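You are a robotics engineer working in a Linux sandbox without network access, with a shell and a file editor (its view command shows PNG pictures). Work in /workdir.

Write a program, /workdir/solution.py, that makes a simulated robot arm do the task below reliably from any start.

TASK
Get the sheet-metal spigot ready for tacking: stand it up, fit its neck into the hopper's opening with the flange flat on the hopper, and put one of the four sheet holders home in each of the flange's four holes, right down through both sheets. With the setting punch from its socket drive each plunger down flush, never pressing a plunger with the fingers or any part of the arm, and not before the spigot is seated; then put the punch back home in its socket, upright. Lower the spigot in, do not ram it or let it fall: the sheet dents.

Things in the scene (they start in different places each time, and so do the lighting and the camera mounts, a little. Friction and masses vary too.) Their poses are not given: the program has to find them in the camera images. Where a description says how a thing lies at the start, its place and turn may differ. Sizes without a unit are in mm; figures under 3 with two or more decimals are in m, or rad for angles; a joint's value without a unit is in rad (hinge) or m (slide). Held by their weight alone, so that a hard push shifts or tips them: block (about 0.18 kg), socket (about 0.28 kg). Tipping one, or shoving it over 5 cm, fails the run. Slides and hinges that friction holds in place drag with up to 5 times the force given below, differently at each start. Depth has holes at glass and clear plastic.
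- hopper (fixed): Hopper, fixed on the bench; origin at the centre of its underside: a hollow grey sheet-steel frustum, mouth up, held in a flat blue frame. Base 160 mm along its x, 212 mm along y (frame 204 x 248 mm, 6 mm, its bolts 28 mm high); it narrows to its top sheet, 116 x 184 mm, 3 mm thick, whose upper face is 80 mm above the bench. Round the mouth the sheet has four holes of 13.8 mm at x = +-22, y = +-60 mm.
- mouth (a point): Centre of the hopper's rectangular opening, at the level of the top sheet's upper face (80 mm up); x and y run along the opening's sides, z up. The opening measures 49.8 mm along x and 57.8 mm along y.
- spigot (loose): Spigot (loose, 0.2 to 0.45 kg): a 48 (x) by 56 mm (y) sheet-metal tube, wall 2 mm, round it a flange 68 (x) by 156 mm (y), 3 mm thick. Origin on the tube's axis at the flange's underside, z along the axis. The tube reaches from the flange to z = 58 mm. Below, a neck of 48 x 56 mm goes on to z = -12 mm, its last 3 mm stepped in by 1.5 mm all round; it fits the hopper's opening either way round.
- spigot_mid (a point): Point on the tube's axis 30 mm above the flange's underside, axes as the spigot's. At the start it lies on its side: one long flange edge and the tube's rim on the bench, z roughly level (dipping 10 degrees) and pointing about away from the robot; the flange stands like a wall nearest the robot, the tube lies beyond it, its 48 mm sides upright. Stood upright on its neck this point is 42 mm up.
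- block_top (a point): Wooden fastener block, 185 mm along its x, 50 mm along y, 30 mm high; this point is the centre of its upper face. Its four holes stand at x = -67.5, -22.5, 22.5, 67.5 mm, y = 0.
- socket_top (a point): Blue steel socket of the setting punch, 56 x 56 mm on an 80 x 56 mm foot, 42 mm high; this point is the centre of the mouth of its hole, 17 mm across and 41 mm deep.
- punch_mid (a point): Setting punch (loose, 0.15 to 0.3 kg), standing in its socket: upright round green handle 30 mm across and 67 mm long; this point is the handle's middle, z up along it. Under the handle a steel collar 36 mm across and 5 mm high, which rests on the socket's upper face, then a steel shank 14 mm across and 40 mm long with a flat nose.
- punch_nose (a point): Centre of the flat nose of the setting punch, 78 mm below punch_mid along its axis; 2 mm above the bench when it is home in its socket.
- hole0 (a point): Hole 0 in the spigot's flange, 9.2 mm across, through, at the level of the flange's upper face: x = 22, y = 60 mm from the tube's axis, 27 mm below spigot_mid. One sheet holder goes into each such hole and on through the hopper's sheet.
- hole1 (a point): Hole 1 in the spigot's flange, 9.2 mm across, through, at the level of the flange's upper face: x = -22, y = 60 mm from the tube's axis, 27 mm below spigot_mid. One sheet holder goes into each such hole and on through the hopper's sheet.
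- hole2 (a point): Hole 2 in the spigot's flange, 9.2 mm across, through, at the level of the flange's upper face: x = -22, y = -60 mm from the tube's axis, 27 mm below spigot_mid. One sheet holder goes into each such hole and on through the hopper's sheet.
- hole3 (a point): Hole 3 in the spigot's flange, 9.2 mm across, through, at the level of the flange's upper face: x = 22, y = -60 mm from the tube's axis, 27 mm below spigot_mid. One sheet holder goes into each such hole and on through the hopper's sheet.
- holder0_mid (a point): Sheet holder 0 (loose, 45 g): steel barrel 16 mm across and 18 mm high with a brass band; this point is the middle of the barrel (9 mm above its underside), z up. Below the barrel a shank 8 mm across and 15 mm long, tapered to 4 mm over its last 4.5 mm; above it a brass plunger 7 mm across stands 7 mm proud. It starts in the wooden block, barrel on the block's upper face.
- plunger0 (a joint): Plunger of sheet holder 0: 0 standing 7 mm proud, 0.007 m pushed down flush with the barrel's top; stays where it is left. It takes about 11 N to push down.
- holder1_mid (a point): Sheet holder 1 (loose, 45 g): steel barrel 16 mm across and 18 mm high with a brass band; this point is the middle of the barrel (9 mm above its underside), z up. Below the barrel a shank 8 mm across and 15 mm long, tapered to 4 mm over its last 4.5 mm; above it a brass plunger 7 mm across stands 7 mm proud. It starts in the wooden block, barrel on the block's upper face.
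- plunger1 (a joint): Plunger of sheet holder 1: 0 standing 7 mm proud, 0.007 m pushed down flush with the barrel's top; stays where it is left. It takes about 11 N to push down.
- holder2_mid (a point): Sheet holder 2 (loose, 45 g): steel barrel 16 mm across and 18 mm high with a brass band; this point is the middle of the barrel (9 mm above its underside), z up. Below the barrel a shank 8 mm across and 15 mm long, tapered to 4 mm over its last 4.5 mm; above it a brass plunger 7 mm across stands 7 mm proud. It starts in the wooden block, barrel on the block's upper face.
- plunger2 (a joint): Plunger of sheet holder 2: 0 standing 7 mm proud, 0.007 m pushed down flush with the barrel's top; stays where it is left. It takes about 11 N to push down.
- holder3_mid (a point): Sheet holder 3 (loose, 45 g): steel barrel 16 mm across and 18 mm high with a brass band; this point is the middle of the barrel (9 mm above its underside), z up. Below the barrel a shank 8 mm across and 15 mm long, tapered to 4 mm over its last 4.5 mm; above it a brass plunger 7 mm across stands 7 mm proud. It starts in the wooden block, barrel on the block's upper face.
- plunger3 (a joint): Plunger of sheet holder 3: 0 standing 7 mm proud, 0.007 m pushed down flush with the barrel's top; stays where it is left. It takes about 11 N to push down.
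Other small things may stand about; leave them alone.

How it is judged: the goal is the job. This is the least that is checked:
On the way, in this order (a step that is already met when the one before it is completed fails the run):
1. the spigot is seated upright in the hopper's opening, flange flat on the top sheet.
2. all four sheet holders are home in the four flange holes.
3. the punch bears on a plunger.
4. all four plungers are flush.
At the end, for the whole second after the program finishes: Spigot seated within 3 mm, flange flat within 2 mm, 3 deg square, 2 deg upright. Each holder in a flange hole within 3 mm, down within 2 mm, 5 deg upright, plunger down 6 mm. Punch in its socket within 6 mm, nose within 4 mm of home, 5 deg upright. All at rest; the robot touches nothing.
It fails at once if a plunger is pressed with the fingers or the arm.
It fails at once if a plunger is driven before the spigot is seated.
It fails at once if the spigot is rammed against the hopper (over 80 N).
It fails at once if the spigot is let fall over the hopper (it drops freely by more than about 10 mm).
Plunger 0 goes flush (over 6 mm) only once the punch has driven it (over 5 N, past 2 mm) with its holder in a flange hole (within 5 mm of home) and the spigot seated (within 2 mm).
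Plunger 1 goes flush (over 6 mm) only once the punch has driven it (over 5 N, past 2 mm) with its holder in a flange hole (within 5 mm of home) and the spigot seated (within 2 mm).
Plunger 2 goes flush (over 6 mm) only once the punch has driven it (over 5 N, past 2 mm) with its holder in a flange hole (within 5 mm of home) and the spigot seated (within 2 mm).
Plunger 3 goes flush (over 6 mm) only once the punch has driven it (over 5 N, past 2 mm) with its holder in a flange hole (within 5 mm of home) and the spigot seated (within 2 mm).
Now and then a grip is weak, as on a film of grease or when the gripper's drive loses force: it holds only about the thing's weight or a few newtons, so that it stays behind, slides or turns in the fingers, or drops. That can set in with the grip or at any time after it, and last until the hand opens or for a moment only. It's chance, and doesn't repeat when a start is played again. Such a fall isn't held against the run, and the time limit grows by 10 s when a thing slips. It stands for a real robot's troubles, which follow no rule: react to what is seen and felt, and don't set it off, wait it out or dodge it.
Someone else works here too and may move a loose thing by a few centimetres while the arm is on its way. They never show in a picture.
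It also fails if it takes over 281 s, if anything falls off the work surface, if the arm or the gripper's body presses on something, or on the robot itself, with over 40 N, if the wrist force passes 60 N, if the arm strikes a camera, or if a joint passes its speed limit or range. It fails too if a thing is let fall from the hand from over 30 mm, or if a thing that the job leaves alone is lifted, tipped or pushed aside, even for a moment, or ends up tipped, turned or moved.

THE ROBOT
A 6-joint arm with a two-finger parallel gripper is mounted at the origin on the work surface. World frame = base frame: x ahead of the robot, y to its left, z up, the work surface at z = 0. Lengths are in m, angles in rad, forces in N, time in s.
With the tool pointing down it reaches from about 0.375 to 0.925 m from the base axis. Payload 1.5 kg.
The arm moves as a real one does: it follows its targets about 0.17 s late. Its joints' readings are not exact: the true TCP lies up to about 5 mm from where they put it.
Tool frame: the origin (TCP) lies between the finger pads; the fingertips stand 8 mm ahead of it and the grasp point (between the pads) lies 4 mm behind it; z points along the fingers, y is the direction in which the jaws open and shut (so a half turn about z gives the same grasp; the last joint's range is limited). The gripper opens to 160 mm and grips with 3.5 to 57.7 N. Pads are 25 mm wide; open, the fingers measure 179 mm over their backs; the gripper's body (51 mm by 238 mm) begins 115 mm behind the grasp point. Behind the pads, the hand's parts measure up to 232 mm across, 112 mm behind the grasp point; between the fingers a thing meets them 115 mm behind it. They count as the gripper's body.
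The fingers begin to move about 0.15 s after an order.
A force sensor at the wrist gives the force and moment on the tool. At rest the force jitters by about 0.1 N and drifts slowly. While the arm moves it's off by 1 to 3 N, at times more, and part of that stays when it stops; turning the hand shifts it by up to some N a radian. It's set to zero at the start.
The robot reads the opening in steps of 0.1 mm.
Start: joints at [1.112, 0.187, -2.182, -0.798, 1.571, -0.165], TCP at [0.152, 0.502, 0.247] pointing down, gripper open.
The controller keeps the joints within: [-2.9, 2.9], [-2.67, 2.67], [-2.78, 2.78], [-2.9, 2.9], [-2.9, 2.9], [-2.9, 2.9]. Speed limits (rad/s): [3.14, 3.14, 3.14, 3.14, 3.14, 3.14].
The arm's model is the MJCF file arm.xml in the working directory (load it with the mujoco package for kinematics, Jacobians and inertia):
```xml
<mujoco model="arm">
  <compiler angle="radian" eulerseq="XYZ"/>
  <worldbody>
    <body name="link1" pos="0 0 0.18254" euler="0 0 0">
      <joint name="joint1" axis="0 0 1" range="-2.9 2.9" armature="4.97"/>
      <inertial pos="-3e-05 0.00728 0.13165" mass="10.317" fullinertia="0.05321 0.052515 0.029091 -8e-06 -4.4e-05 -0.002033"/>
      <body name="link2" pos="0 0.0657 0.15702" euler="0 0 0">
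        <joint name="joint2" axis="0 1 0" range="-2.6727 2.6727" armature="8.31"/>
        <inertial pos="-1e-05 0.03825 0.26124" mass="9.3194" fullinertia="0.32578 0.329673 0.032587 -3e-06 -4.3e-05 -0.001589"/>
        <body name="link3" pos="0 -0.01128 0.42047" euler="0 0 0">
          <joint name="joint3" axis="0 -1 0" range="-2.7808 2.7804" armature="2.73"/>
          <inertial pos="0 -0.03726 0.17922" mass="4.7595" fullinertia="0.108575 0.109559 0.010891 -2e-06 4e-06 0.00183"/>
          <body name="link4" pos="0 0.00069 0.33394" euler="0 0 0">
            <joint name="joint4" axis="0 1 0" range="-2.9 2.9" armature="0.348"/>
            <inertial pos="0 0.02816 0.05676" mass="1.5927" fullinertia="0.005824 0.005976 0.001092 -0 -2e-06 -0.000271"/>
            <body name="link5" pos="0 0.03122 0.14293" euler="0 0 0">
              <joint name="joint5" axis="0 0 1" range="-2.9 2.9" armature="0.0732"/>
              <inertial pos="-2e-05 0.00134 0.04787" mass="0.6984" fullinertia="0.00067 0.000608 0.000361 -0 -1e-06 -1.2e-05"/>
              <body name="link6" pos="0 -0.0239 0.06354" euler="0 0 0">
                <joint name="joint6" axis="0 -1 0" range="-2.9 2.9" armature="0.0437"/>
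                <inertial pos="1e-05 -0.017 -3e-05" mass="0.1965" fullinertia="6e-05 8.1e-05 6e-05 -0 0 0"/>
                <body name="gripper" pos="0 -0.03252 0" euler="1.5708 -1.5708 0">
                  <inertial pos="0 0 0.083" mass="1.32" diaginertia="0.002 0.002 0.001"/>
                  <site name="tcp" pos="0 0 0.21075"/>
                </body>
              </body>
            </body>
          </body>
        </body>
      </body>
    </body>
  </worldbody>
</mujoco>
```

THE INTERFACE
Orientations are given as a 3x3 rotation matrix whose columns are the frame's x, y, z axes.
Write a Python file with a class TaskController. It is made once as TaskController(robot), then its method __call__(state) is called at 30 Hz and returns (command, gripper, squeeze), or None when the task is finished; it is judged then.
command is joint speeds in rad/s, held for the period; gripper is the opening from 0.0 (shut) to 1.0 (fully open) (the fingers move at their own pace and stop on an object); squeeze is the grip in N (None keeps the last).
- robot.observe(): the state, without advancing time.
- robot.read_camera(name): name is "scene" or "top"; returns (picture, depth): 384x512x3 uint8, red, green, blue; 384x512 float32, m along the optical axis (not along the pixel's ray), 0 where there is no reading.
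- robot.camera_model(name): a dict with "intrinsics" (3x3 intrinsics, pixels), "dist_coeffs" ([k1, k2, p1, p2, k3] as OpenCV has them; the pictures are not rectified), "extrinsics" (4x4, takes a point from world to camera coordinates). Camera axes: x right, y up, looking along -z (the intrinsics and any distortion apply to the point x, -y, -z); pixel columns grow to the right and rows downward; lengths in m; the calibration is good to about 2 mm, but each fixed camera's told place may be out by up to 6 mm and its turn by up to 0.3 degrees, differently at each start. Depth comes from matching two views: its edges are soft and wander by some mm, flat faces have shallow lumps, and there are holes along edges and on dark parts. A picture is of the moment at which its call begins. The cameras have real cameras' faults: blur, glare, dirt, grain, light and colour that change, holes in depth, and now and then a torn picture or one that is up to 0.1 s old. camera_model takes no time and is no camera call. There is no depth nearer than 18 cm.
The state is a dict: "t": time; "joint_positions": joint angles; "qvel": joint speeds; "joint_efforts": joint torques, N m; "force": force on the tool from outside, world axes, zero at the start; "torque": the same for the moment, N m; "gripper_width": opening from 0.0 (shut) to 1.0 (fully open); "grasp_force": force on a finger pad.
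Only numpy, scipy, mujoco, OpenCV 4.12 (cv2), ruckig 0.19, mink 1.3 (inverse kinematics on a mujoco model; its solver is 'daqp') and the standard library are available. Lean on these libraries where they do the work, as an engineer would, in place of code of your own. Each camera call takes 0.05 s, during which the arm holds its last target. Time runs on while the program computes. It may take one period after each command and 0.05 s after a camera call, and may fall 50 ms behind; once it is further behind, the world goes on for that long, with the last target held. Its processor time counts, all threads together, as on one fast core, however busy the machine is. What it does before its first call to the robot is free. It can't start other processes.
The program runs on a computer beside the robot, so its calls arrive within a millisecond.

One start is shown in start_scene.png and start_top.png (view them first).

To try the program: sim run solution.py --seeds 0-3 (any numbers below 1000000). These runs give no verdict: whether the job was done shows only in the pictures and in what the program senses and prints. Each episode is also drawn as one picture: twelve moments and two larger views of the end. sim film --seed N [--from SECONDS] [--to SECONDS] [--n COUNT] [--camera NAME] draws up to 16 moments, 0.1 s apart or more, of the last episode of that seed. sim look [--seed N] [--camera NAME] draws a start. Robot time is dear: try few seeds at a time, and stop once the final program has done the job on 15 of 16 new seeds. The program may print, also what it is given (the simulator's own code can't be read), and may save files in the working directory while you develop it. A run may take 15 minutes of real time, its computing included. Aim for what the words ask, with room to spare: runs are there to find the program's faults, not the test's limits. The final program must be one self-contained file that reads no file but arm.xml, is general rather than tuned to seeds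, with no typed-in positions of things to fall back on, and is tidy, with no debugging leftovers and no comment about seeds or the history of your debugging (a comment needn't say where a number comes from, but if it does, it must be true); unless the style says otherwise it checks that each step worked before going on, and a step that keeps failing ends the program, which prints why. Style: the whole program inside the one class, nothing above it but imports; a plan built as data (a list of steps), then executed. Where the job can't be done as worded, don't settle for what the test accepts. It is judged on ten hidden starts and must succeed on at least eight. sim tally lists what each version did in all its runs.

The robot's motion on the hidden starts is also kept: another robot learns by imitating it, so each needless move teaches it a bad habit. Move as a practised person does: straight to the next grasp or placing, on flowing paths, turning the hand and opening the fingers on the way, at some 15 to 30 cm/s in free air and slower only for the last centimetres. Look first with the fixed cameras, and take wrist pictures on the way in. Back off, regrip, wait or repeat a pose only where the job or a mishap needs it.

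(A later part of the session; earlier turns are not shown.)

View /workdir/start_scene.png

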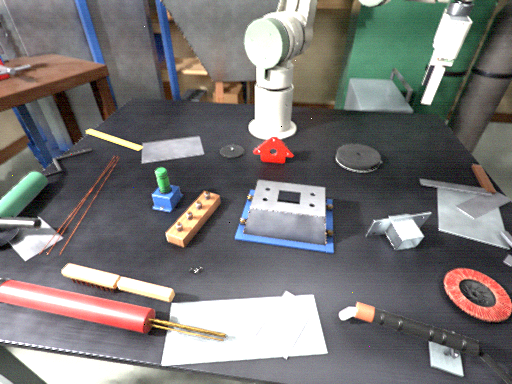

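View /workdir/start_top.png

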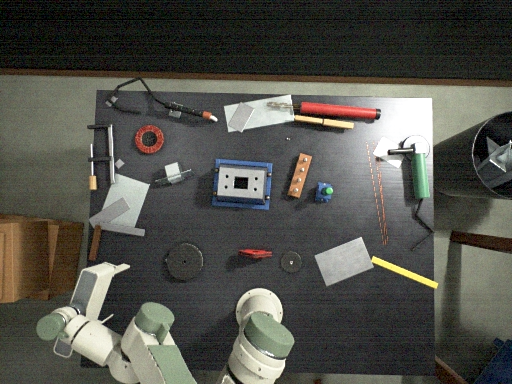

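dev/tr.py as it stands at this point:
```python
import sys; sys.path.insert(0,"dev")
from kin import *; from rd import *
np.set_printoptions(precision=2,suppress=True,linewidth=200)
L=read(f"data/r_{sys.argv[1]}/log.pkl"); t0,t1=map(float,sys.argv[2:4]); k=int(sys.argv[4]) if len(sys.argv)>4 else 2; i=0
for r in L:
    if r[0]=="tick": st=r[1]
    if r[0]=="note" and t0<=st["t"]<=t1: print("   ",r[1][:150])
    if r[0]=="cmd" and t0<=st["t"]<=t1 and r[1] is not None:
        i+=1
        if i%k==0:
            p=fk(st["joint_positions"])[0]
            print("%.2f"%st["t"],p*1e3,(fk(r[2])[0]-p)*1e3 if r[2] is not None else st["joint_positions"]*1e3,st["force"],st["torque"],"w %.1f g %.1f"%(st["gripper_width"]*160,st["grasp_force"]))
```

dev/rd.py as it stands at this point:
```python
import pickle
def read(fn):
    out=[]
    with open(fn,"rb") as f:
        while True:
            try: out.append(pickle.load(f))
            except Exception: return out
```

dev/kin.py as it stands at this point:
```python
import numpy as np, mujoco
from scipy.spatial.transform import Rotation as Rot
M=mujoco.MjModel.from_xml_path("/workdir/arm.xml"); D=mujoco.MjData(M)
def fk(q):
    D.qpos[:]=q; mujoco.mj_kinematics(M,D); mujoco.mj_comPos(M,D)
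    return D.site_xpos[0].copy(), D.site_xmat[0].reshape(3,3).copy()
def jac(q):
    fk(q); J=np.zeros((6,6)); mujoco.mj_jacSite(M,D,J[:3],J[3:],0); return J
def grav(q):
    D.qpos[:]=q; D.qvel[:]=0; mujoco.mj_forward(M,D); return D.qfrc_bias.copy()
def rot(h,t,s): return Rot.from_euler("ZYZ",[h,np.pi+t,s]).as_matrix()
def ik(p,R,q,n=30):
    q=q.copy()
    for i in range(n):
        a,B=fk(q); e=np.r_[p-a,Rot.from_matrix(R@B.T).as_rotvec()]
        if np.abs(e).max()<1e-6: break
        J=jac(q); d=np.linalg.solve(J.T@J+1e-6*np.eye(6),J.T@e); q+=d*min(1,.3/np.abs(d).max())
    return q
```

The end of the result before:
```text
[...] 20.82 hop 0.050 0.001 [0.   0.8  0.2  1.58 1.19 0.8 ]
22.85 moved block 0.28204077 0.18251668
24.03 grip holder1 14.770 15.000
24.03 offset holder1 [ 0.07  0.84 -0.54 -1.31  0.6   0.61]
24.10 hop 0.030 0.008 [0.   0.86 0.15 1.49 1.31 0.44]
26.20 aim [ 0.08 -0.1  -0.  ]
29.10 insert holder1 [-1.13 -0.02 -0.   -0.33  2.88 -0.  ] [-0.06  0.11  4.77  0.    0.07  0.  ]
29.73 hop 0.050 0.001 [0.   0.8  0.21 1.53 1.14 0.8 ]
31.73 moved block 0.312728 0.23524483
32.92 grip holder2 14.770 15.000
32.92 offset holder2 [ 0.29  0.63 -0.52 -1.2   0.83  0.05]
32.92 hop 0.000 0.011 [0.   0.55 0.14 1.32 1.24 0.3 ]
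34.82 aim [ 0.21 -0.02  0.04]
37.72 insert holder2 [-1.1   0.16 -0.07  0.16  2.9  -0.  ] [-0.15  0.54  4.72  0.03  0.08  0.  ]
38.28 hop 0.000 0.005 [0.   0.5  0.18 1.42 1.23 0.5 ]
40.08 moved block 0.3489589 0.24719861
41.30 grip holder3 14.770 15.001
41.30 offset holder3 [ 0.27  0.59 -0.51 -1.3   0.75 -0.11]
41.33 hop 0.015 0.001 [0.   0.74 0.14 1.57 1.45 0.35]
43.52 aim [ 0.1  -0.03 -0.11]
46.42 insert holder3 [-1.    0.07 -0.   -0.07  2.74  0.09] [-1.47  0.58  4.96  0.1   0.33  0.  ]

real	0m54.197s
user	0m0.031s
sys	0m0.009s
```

```bash
cd /workdir && python dev/tr.py d1fea 8.5 12.3 3; python dev/tr.py d1fea 14.3 20.8 3; python - <<'E'
import sys; sys.path.insert(0,"dev")
from rd import *; import numpy as np
np.set_printoptions(precision=2,suppress=True)
for r in read("data/r_d1fea/log.pkl"):
    if r[0]=="tick": st=r[1]
    if r[0]=="note" and r[1].split()[1]=="grip": print((st["joint_positions"]-tg)*1e3)
    if r[0]=="cmd": tg=r[2]
E
```

View /workdir/pics/film_10_1.png

```text
    8.67 aim [ 1.28 -0.05 -0.77]
8.67 [664.18  19.53 139.63] [-1.03  0.21 -5.2 ] [-6.83 -0.99 -7.05] [-0.41  1.48 -0.02] w 55.8 g 49.9
8.77 [664.02  19.47 138.12] [-0.61  0.25 -7.2 ] [-6.2  -1.28 -6.14] [-0.42  1.4  -0.  ] w 55.8 g 49.9
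8.87 [663.88  19.49 134.78] [ 0.1   0.21 -7.37] [-6.83 -1.37 -6.35] [-0.39  1.44 -0.02] w 55.8 g 49.9
8.97 [664.01  18.83 130.76] [ 0.37  0.86 -6.11] [-6.65 -1.42 -6.73] [-0.39  1.44 -0.01] w 55.8 g 49.9
9.07 [664.31  18.31 126.99] [ 0.12  1.37 -3.92] [-6.49 -1.27 -6.89] [-0.43  1.45 -0.03] w 55.8 g 49.9
9.17 [664.46  18.79 124.34] [-0.03  0.89 -2.12] [-6.64 -1.29 -6.83] [-0.39  1.47 -0.01] w 55.8 g 49.9
9.27 [664.54  19.02 123.04] [-0.11  0.66 -1.67] [-6.39 -0.93 -6.71] [-0.4   1.45 -0.01] w 55.8 g 49.9
9.37 [664.62  19.23 122.28] [-0.19  0.45 -1.71] [-6.4  -1.26 -6.46] [-0.39  1.44 -0.02] w 55.8 g 49.9
9.47 [664.66  19.35 121.51] [-0.23  0.33 -1.74] [-6.5  -1.   -6.61] [-0.39  1.45 -0.02] w 55.8 g 49.9
9.57 [664.66  19.41 120.68] [-0.23  0.27 -1.71] [-6.39 -1.16 -6.38] [-0.39  1.44 -0.02] w 55.8 g 49.9
9.67 [664.65  19.41 119.82] [-0.22  0.27 -1.65] [-6.32 -1.12 -6.59] [-0.43  1.45 -0.05] w 55.8 g 49.9
9.77 [664.62  19.45 118.95] [-0.19  0.23 -1.58] [-6.37 -1.13 -6.24] [-0.4   1.45 -0.01] w 55.8 g 49.9
9.87 [664.61  19.47 118.1 ] [-0.18  0.21 -1.53] [-6.42 -1.3  -6.56] [-0.4   1.42 -0.03] w 55.8 g 49.9
9.97 [664.62  19.48 117.31] [-0.18  0.2  -1.54] [-6.71 -1.21 -6.83] [-0.4   1.44 -0.03] w 55.8 g 49.9
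10.07 [664.64  19.44 116.53] [-0.2   0.24 -1.56] [-6.35 -1.04 -6.73] [-0.4   1.44 -0.02] w 55.8 g 49.9
10.17 [664.6   19.47 115.68] [-0.17  0.21 -1.51] [-6.54 -1.07 -6.15] [-0.4   1.44 -0.02] w 55.8 g 49.9
10.27 [664.62  19.45 114.89] [-0.18  0.23 -1.52] [-6.16 -1.27 -6.52] [-0.41  1.45 -0.02] w 55.8 g 49.9
10.37 [664.61  19.47 114.1 ] [-0.18  0.21 -1.73] [-6.49 -1.26 -6.58] [-0.4   1.44 -0.04] w 55.8 g 49.9
10.47 [664.62  19.45 113.27] [-0.19  0.23 -2.14] [-6.36 -1.22 -6.52] [-0.4   1.44 -0.02] w 55.8 g 49.9
10.57 [664.65  19.44 112.21] [-0.21  0.24 -1.97] [-6.48 -1.04 -6.89] [-0.39  1.44 -0.02] w 55.8 g 49.9
10.67 [664.59  19.46 111.  ] [-0.16  0.22 -1.57] [-6.58 -1.08 -6.55] [-0.38  1.45 -0.01] w 55.8 g 49.9
10.77 [664.59  19.43 110.12] [-0.16  0.25 -1.48] [-6.46 -1.23 -6.75] [-0.4   1.43  0.01] w 55.8 g 49.9
10.87 [664.6   19.45 109.33] [-0.17  0.23 -1.49] [-6.73 -1.06 -6.65] [-0.41  1.46 -0.  ] w 55.8 g 49.9
10.97 [664.61  19.44 108.55] [-0.18  0.24 -1.52] [-6.41 -1.08 -6.36] [-0.4   1.46 -0.03] w 55.8 g 49.9
11.07 [664.61  19.47 107.75] [-0.17  0.21 -1.52] [-6.61 -1.06 -6.45] [-0.39  1.44 -0.01] w 55.8 g 49.9
11.17 [664.72  19.58 107.34] [-0.29  0.1  -1.9 ] [-6.43 -1.47 -5.17] [-0.25  1.33 -0.02] w 55.8 g 50.0
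11.27 [664.98  19.71 107.39] [-0.56 -0.03 -0.23] [-6.98 -1.4  -2.87] [-0.06  1.09  0.  ] w 55.8 g 50.0
11.37 [665.06  19.72 107.39] [-0.63 -0.04 -0.28] [-6.81 -1.21 -2.74] [-0.06  1.07  0.02] w 55.8 g 50.0
    11.47 insert spigot [ 0.62 -0.1  -0.05 -0.16 -2.87  0.06] [-0.08  0.36  3.75  0.39 -0.38  0.05]
11.47 [665.05  19.72 107.39] [-0.62 -0.04 -0.31] [-5.96 -0.82 -3.58] [0.   1.03 0.02] w 55.8 g 50.0
11.57 [664.91  19.57 107.35] [-0.48  0.11 -0.27] [-6.09 -1.06 -3.58] [-0.01  0.99 -0.02] w 55.8 g 50.0
11.67 [664.8   19.22 107.26] [-0.37  0.46 -0.18] [-6.59 -1.56 -3.69] [-0.27  0.91 -0.03] w 60.2 g 0.0
11.77 [664.74  19.21 107.23] [-0.31  0.47 -0.15] [-6.34 -1.32 -3.38] [-0.25  0.9  -0.02] w 68.6 g 0.0
11.87 [664.7   19.2  107.19] [-0.26  0.48 -0.11] [-6.56 -1.28 -3.47] [-0.27  0.9  -0.02] w 69.6 g 0.0
11.97 [664.65  19.25 107.11] [-0.22  0.43 -0.03] [-6.33 -1.35 -3.49] [-0.26  0.93 -0.02] w 69.7 g 0.0
    12.00 hop 0.000 0.001 [0.   0.63 0.27 1.35 1.25 0.5 ]
12.07 [664.63  19.22 107.07] [-0.2   0.47  1.87] [-6.38 -1.61 -3.53] [-0.25  0.93 -0.02] w 69.7 g 0.0
12.17 [664.51  19.25 107.18] [-0.07  0.43 11.12] [-6.47 -1.19 -4.09] [-0.27  0.93 -0.02] w 69.7 g 0.0
12.27 [664.17  19.26 110.33] [ 0.25  0.41 24.07] [-6.41 -0.73 -5.13] [-0.29  0.98 -0.02] w 69.7 g 0.0
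14.38 [ 552.98 -207.14   56.44] [ 0.45  0.1  -9.68] [-5.01 -0.89  0.08] [-0.04  0.04 -0.01] w 32.0 g 0.0
14.48 [ 553.01 -207.19   50.34] [ 0.43  0.15 -5.45] [-5.29 -0.23 -1.07] [-0.03  0.05 -0.01] w 32.0 g 0.0
14.58 [ 553.16 -207.18   46.65] [ 0.28  0.14 -2.  ] [-5.14 -0.37 -0.76] [-0.03  0.05 -0.01] w 32.0 g 0.0
14.68 [ 553.43 -207.28   45.31] [ 0.02  0.24 -0.66] [-4.86 -0.67 -0.4 ] [-0.03  0.06 -0.02] w 32.0 g 0.0
14.78 [ 553.76 -207.46   45.28] [-0.32  0.42 -0.63] [-4.74 -0.86 -0.09] [-0.05  0.05 -0.01] w 31.2 g 0.0
14.98 [ 553.89 -207.49   45.27] [-0.44  0.46 -0.62] [-5.05 -0.35  0.74] [-0.02  0.11 -0.01] w 14.8 g 15.0
    15.02 grip holder0 14.770 15.000
    15.02 offset holder0 [ 0.08  0.58 -0.58 -1.33  0.44  0.  ]
15.08 [ 553.95 -207.55   45.28] [-0.5   0.51 -0.63] [-5.22 -0.65  1.47] [ 0.02  0.15 -0.01] w 14.8 g 15.0
    15.12 hop 0.050 0.010 [0.   0.97 0.14 1.55 1.26 0.57]
15.18 [ 553.99 -207.56   45.28] [-0.55  0.52  0.68] [-5.41 -0.48  2.13] [ 0.03  0.19 -0.02] w 14.8 g 15.0
15.28 [ 554.   -207.56   45.3 ] [-0.49  0.73  8.21] [-5.08 -0.73  1.57] [-0.01  0.1  -0.02] w 14.8 g 15.0
15.38 [ 552.62 -206.75   46.37] [ 2.02  2.67 23.05] [-4.13 -1.05 -2.14] [-0.01 -0.05 -0.  ] w 14.8 g 15.0
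15.48 [ 552.54 -206.73   55.68] [ 5.36 10.77 36.78] [-5.16 -1.98 -1.68] [-0.1   0.07  0.  ] w 14.8 g 15.0
15.58 [ 554.2  -203.28   72.82] [ 9.67 22.14 46.37] [-5.54 -2.13 -2.34] [-0.11  0.07 -0.01] w 14.8 g 15.0
15.68 [ 557.44 -193.96   95.42] [15.18 34.52 49.75] [-5.85 -1.13 -2.97] [-0.13  0.11 -0.02] w 14.8 g 15.0
15.78 [ 564.68 -178.71  121.96] [19.13 47.04 44.23] [-4.99 -1.72 -1.89] [-0.13  0.09 -0.01] w 14.8 g 15.0
15.88 [ 574.58 -156.83  147.4 ] [22.23 57.47 31.99] [-5.51 -1.85 -0.07] [-0.12  0.08 -0.01] w 14.8 g 15.0
15.98 [ 586.48 -129.03  167.57] [24.35 64.47 16.91] [-5.   -2.03  0.66] [-0.09  0.07 -0.03] w 14.8 g 15.0
16.08 [599.56 -96.92 179.95] [25.36 67.36  4.97] [-5.91 -2.61 -0.86] [-0.07  0.06 -0.  ] w 14.8 g 15.0
16.18 [612.75 -62.56 184.84] [25.42 65.9   0.08] [-6.5   0.23 -0.21] [-0.05  0.08 -0.02] w 14.8 g 15.0
16.28 [626.02 -28.18 185.96] [23.71 60.21 -1.05] [-4.79 -0.01 -1.14] [-0.    0.06 -0.01] w 14.8 g 15.0
16.38 [638.29   3.96 185.61] [20.64 50.9  -0.89] [-4.22  0.23 -0.52] [ 0.04  0.04 -0.02] w 14.8 g 15.0
16.48 [649.2   31.82 185.41] [16.18 39.08 -5.82] [-5.45 -0.27 -1.13] [ 0.06  0.03 -0.02] w 14.8 g 15.0
16.58 [658.45  53.93 184.42] [ 10.65  26.19 -17.97] [-4.94  0.14 -0.52] [ 0.06  0.03 -0.03] w 14.8 g 15.0
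16.68 [665.1   69.34 177.95] [  5.42  14.31 -27.67] [-4.17  0.27  1.24] [ 0.06  0.01 -0.01] w 14.8 g 15.0
16.78 [668.02  77.98 163.51] [  2.65   6.07 -24.98] [-4.57  0.49 -0.63] [ 0.04  0.   -0.02] w 14.8 g 15.0
16.88 [668.64  81.49 147.79] [  2.04   2.55 -13.19] [-4.41 -0.32 -1.4 ] [ 0.02  0.04 -0.01] w 14.8 g 15.0
16.98 [669.04  82.26 137.77] [ 1.64  1.79 -4.41] [-5.19 -0.88 -1.18] [-0.04  0.05 -0.02] w 14.8 g 15.0
17.08 [670.1   82.7  134.82] [ 0.58  1.34 -3.68] [-5.01 -0.94 -1.31] [-0.05  0.06 -0.01] w 14.8 g 15.0
    17.28 aim [-0.07 -0.24  0.04]
17.28 [671.26  83.37 132.81] [-0.58  0.68 -4.67] [-4.69 -0.93 -0.99] [-0.05  0.06 -0.  ] w 14.8 g 15.0
17.38 [671.47  83.65 131.41] [-0.81  0.34 -6.61] [-4.86 -0.64 -0.94] [-0.02  0.05 -0.  ] w 14.8 g 15.0
17.48 [671.39  83.74 128.49] [-0.76  0.15 -6.83] [-4.45 -0.65 -0.76] [-0.04  0.04 -0.01] w 14.8 g 15.0
17.58 [670.85  83.71 124.55] [-0.23  0.11 -5.4 ] [-4.74 -0.61 -0.92] [-0.05  0.06 -0.01] w 14.8 g 15.0
17.68 [670.65  83.74 121.32] [-0.04  0.07 -3.73] [-5.25 -0.65 -0.8 ] [-0.06  0.05 -0.03] w 14.8 g 15.0
17.78 [670.65  83.72 119.03] [-0.03  0.09 -2.29] [-4.7  -0.5  -0.81] [-0.04  0.05 -0.01] w 14.8 g 15.0
17.88 [670.71  83.74 117.7 ] [-0.1   0.06 -1.81] [-4.53 -0.62 -0.41] [-0.03  0.05 -0.  ] w 14.8 g 15.0
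17.98 [670.93  83.71 116.99] [-0.31  0.1  -1.9 ] [-4.87 -0.67 -0.76] [-0.03  0.06 -0.02] w 14.8 g 15.0
18.08 [670.93  83.74 116.16] [-0.32  0.06 -1.87] [-4.63 -0.76 -0.68] [-0.03  0.06 -0.  ] w 14.8 g 15.0
18.18 [670.87  83.76 115.25] [-0.26  0.05 -1.76] [-4.8  -0.73 -0.37] [-0.04  0.04 -0.  ] w 14.8 g 15.0
18.28 [670.86  83.72 114.4 ] [-0.25  0.09 -1.71] [-4.74 -0.73 -0.31] [-0.03  0.05 -0.03] w 14.8 g 15.0
18.38 [670.84  83.73 113.58] [-0.23  0.08 -1.69] [-4.88 -0.58 -0.48] [-0.04  0.05 -0.02] w 14.8 g 15.0
18.48 [670.85  83.72 112.77] [-0.23  0.08 -1.68] [-5.02 -0.81 -0.56] [-0.02  0.04 -0.  ] w 14.8 g 15.0
18.58 [670.82  83.74 111.96] [-0.21  0.06 -1.67] [-4.89 -0.74 -0.65] [-0.04  0.06 -0.01] w 14.8 g 15.0
18.68 [670.81  83.78 111.14] [-0.2   0.03 -1.65] [-4.66 -0.88 -0.52] [-0.04  0.04 -0.01] w 14.8 g 15.0
18.78 [670.81  83.73 110.32] [-0.19  0.08 -1.63] [-5.14 -0.62 -0.59] [-0.05  0.05 -0.02] w 14.8 g 15.0
18.88 [670.81  83.75 109.53] [-0.2   0.05 -1.64] [-4.76 -0.88 -0.54] [-0.05  0.05 -0.01] w 14.8 g 15.0
18.98 [670.83  83.78 108.74] [-0.22  0.03 -1.71] [-4.96 -0.78 -0.77] [-0.03  0.04 -0.01] w 14.8 g 15.0
19.08 [670.83  83.77 107.92] [-0.22  0.04 -2.3 ] [-4.77 -0.95 -0.67] [-0.04  0.05 -0.02] w 14.8 g 15.0
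19.18 [670.91  83.77 106.98] [-0.3   0.03 -3.3 ] [-5.19 -1.07 -0.57] [-0.04  0.06 -0.  ] w 14.8 g 15.0
19.28 [670.94  83.8  105.49] [-0.32  0.01 -3.44] [-4.57 -0.75 -0.85] [-0.05  0.05 -0.01] w 14.8 g 15.0
19.38 [670.74  83.76 103.52] [-0.13  0.04 -2.43] [-4.57 -0.84 -0.76] [-0.03  0.06 -0.01] w 14.8 g 15.0
19.48 [670.65  83.76 101.94] [-0.04  0.04 -1.66] [-4.82 -1.17 -0.99] [-0.03  0.05 -0.02] w 14.8 g 15.0
19.58 [670.75  83.78 101.06] [-0.14  0.03 -1.58] [-4.79 -0.91 -0.72] [-0.05  0.07 -0.01] w 14.8 g 15.0
19.68 [670.84  83.81 100.36] [-0.23 -0.   -1.67] [-5.28 -0.92 -0.76] [-0.04  0.06 -0.01] w 14.8 g 15.0
19.78 [670.83  83.78  99.58] [-0.22  0.03 -1.7 ] [-4.77 -1.19 -0.51] [-0.05  0.04 -0.02] w 14.8 g 15.0
19.88 [671.02  83.75  98.95] [-0.41  0.05 -1.87] [-4.97 -0.73  1.19] [-0.04  0.15 -0.03] w 14.8 g 15.0
19.98 [671.72  83.66  98.93] [-1.11  0.15 -0.27] [-5.78 -0.64  3.15] [-0.01  0.21 -0.02] w 14.8 g 15.0
20.08 [671.85  83.67  98.88] [-1.23  0.13 -0.26] [-5.21 -0.66  3.39] [-0.02  0.1  -0.  ] w 14.8 g 15.0
    20.18 insert holder0 [-1.15 -0.04 -0.04 -0.47  2.94 -0.02] [-0.06 -0.04  4.15  0.03 -0.01  0.01]
20.18 [671.82  83.62  98.89] [-1.2   0.19 -0.3 ] [-4.24 -0.72  2.88] [-0.01 -0.1  -0.  ] w 14.8 g 15.0
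20.28 [671.56  83.62  98.89] [-0.95  0.19 -0.31] [-4.43 -0.69  2.95] [-0.05 -0.11 -0.01] w 14.8 g 15.0
20.38 [670.63  83.6   98.23] [-0.01  0.21  0.36] [-4.12 -1.08  0.56] [-0.05  0.05 -0.01] w 19.2 g 0.0
20.48 [669.14  83.59  97.02] [1.47 0.22 1.57] [-5.02 -0.87 -0.94] [-0.05  0.08 -0.03] w 27.5 g 0.0
20.58 [669.41  83.58  97.35] [1.2  0.22 1.23] [-5.1  -1.1  -0.18] [-0.03  0.06 -0.03] w 28.6 g 0.0
20.68 [669.43  83.61  97.43] [1.18 0.2  1.16] [-4.73 -0.9   0.07] [-0.04  0.05 -0.01] w 28.7 g 0.0
20.78 [669.48  83.59  97.59] [1.14 0.22 1.  ] [-4.84 -1.08 -0.18] [-0.05  0.04 -0.02] w 28.7 g 0.0
[-0.54  0.01  1.04  0.29  0.14  0.04]
[-0.22 -0.76  0.74  0.03 -0.25 -0.31]
[-0.66 -0.86  0.54  0.07 -0.26 -0.25]
[-0.25 -0.91  0.54  0.09 -0.16 -0.23]
[-0.05 -1.02  0.51 -0.01 -0.14 -0.25]
```

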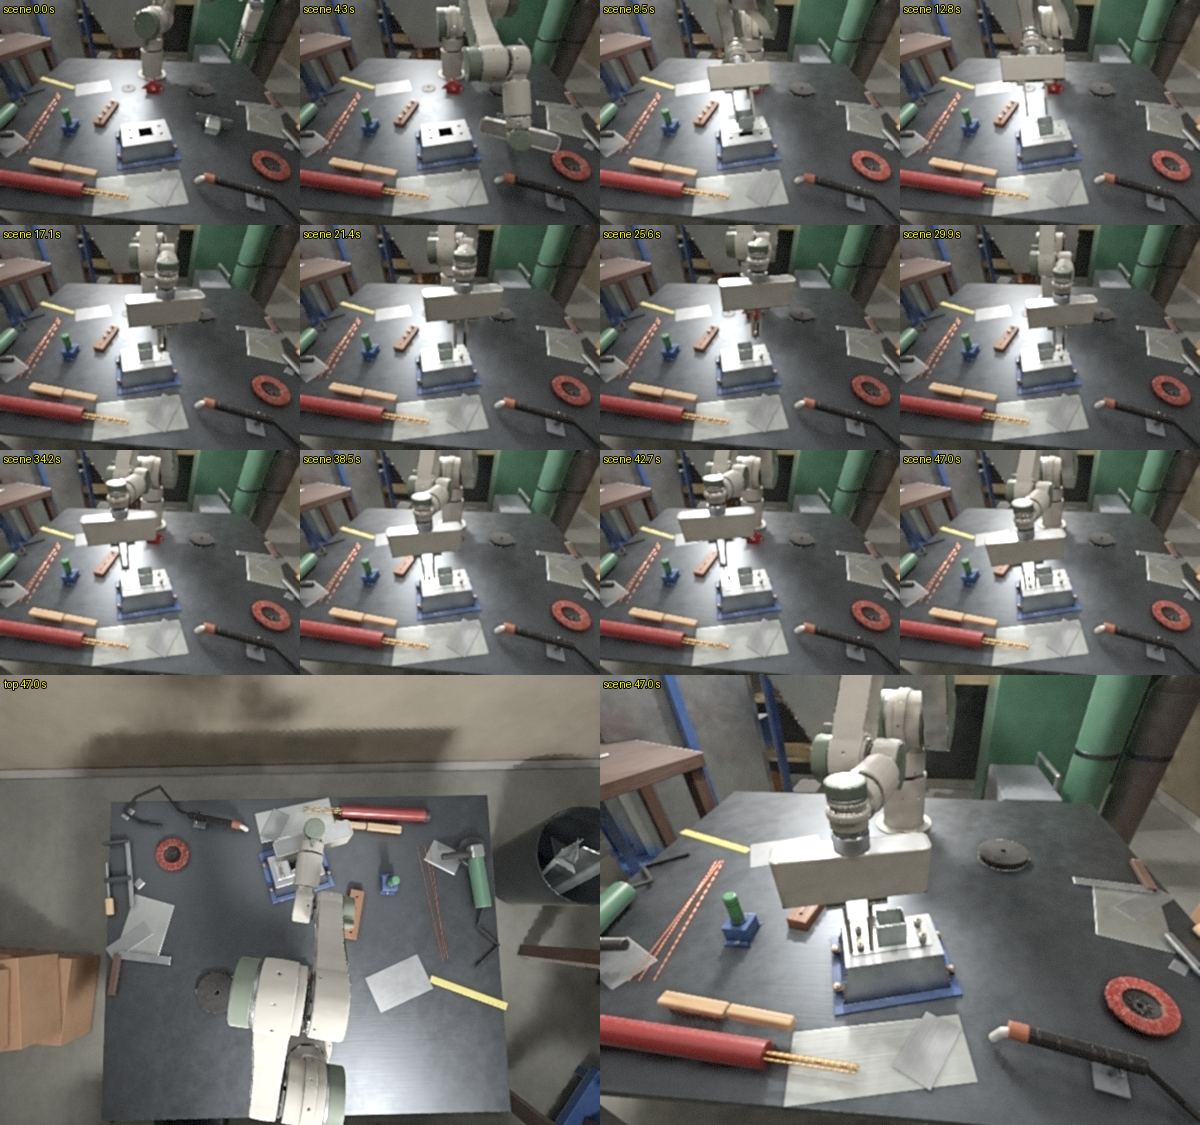

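```bash
cd /workdir && cat > dev/tj.py <<'E'
import sys; sys.path.insert(0,"dev")
from kin import *; from rd import *
np.set_printoptions(precision=2,suppress=True,linewidth=200)
L=read(f"data/r_{sys.argv[1]}/log.pkl"); t0,t1=map(float,sys.argv[2:4]); i=0
for r in L:
    if r[0]=="tick": st=r[1]
    if r[0]=="cmd" and t0<=st["t"]<=t1 and r[1] is not None:
        i+=1
        if i%2==0:
            q=st["joint_positions"]; print("%.2f"%st["t"],((r[2]-q)*1e3)[1:4],(st["joint_efforts"]-grav(q))[1:4],st["force"],(q*1e3)[1:4])
E
python dev/tj.py d1fea 19.4 21.0; echo; python dev/tj.py d1fea 46 47
```

```text
19.45 [ 3.78 -0.83 -4.91] [ 2.07 -1.49 -0.8 ] [-4.68 -1.16 -0.69] [  739.7  -1841.45 -1021.17]
19.52 [ 3.28 -0.79 -4.32] [ 2.45 -1.56 -0.75] [-4.85 -0.83 -0.71] [  741.32 -1841.59 -1022.98]
19.58 [ 3.13 -0.83 -4.01] [ 3.06 -1.68 -0.76] [-4.79 -0.91 -0.72] [  742.59 -1841.65 -1024.51]
19.65 [ 3.19 -0.86 -3.81] [ 3.41 -1.72 -0.72] [-4.91 -0.81 -0.67] [  743.65 -1841.71 -1025.92]
19.72 [ 3.23 -0.86 -3.73] [ 3.54 -1.71 -0.74] [-5.19 -0.75 -0.51] [  744.73 -1841.81 -1027.22]
19.78 [ 3.24 -0.79 -3.73] [ 3.47 -1.71 -0.72] [-4.77 -1.19 -0.51] [  745.84 -1841.97 -1028.44]
19.85 [ 3.23 -0.82 -3.75] [ 3.44 -1.7  -0.74] [-4.94 -0.86 -0.72] [  746.97 -1842.04 -1029.65]
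19.92 [ 3.49 -1.16 -3.1 ] [ 4.57 -1.97 -0.47] [-4.91 -0.82  0.82] [  747.83 -1841.79 -1031.51]
19.98 [-1.14 -1.01  3.07] [ 5.42 -2.39 -0.01] [-5.78 -0.64  3.15] [  748.57 -1841.63 -1033.48]
20.05 [-1.46 -1.16  3.6 ] [ 0.83 -2.6   0.65] [-5.37 -0.59  3.45] [  748.95 -1841.48 -1034.06]
20.12 [-1.36 -1.22  3.6 ] [-1.94 -2.86  1.5 ] [-5.43 -0.47  3.87] [  748.91 -1841.43 -1034.12]
20.18 [-1.18 -1.29  2.87] [-1.53 -3.29  1.45] [-4.24 -0.72  2.88] [  748.79 -1841.35 -1033.45]
20.25 [-0.87 -1.27  1.95] [-1.22 -3.65  1.45] [-4.2  -0.75  3.02] [  748.48 -1841.38 -1032.54]
20.32 [-0.67 -1.24  1.35] [-1.21 -3.63  1.5 ] [-4.34 -0.69  2.99] [  748.28 -1841.4  -1031.93]
20.38 [-0.69 -0.45 -0.31] [-1.68 -2.95  0.81] [-4.12 -1.08  0.56] [  748.29 -1842.2  -1030.27]
20.45 [-1.21  0.98 -2.29] [-3.23 -0.61  0.18] [-4.74 -0.55 -1.59] [  748.81 -1843.63 -1028.29]
20.52 [-0.75  0.94 -1.95] [-3.7  -1.15  0.38] [-4.76 -0.66  0.1 ] [  748.35 -1843.58 -1028.64]
20.58 [-0.66  0.96 -2.03] [-3.28 -1.22  0.34] [-5.1  -1.1  -0.18] [  748.26 -1843.61 -1028.55]
20.65 [-0.68  1.06 -2.15] [-4.42 -1.22  0.3 ] [-4.78 -0.82 -0.57] [  748.28 -1843.7  -1028.43]
20.72 [-0.39  0.91 -2.  ] [-3.55 -1.22  0.35] [-4.71 -0.98 -0.08] [  747.99 -1843.56 -1028.58]
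20.78 [-0.28  0.98 -2.09] [-3.63 -1.18  0.28] [-4.84 -1.08 -0.18] [  747.88 -1843.62 -1028.5 ]
20.85 [-1.12  1.06 -1.03] [-3.79 -1.23  0.35] [-4.93 -0.93 -0.22] [  747.76 -1843.63 -1028.51]
20.92 [-6.76  1.56  5.23] [-4.66 -1.02  0.44] [-4.98 -0.9  -0.35] [  747.66 -1843.62 -1028.52]
20.98 [-18.96   3.07  18.66] [-9.38  0.26  0.79] [-4.72 -0.86 -0.5 ] [  747.08 -1843.8  -1027.84]

46.06 [ 3.03 -0.79 -3.49] [ 3.48 -1.67 -0.77] [-5.01 -0.66 -0.43] [  783.99 -1744.38  -970.58]
46.12 [ 3.13 -0.89 -3.09] [ 3.74 -1.72 -0.44] [-5.04 -0.43  0.69] [  784.94 -1744.38  -972.13]
46.19 [-0.77 -0.81  2.06] [ 5.66 -2.17 -0.24] [-6.49 -0.64  2.89] [  785.56 -1744.19  -973.72]
46.26 [-1.33 -1.03  3.43] [ 3.31 -2.45  0.17] [-7.13 -0.33  5.63] [  786.16 -1743.98  -975.15]
46.33 [-1.29 -1.03  3.36] [-0.5  -2.63  0.96] [-7.07 -0.23  4.98] [  786.12 -1743.98  -975.08]
46.39 [-1.22 -1.13  3.01] [-1.21 -2.92  1.28] [-6.43 -0.26  4.68] [  786.09 -1743.93  -974.81]
46.46 [-1.05 -1.26  2.34] [-1.15 -3.28  1.41] [-5.12 -0.43  3.67] [  785.92 -1743.8   -974.14]
46.52 [-0.88 -1.27  1.71] [-1.31 -3.64  1.43] [-4.84 -0.81  3.39] [  785.75 -1743.79  -973.51]
46.59 [-0.7  -1.19  1.12] [-1.36 -3.49  1.43] [-4.21 -0.77  1.63] [  785.57 -1743.87  -972.92]
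46.66 [-1.16  0.23 -1.38] [-2.85 -1.51  0.36] [-5.48 -0.49 -0.84] [  786.03 -1745.28  -970.42]
46.73 [-1.12  1.05 -2.02] [-4.27 -0.66  0.32] [-5.03 -0.98 -0.59] [  785.98 -1746.11  -969.79]
46.79 [-0.77  0.64 -1.6 ] [-3.41 -1.22  0.37] [-4.42 -0.77  0.14] [  785.63 -1745.7   -970.2 ]
46.86 [-0.65  0.98 -1.92] [-3.64 -1.2   0.35] [-4.91 -0.66 -0.39] [  785.52 -1746.04  -969.88]
46.92 [-0.54  0.89 -1.82] [-4.13 -1.23  0.37] [-4.95 -0.55 -0.02] [  785.41 -1745.95  -969.98]
```

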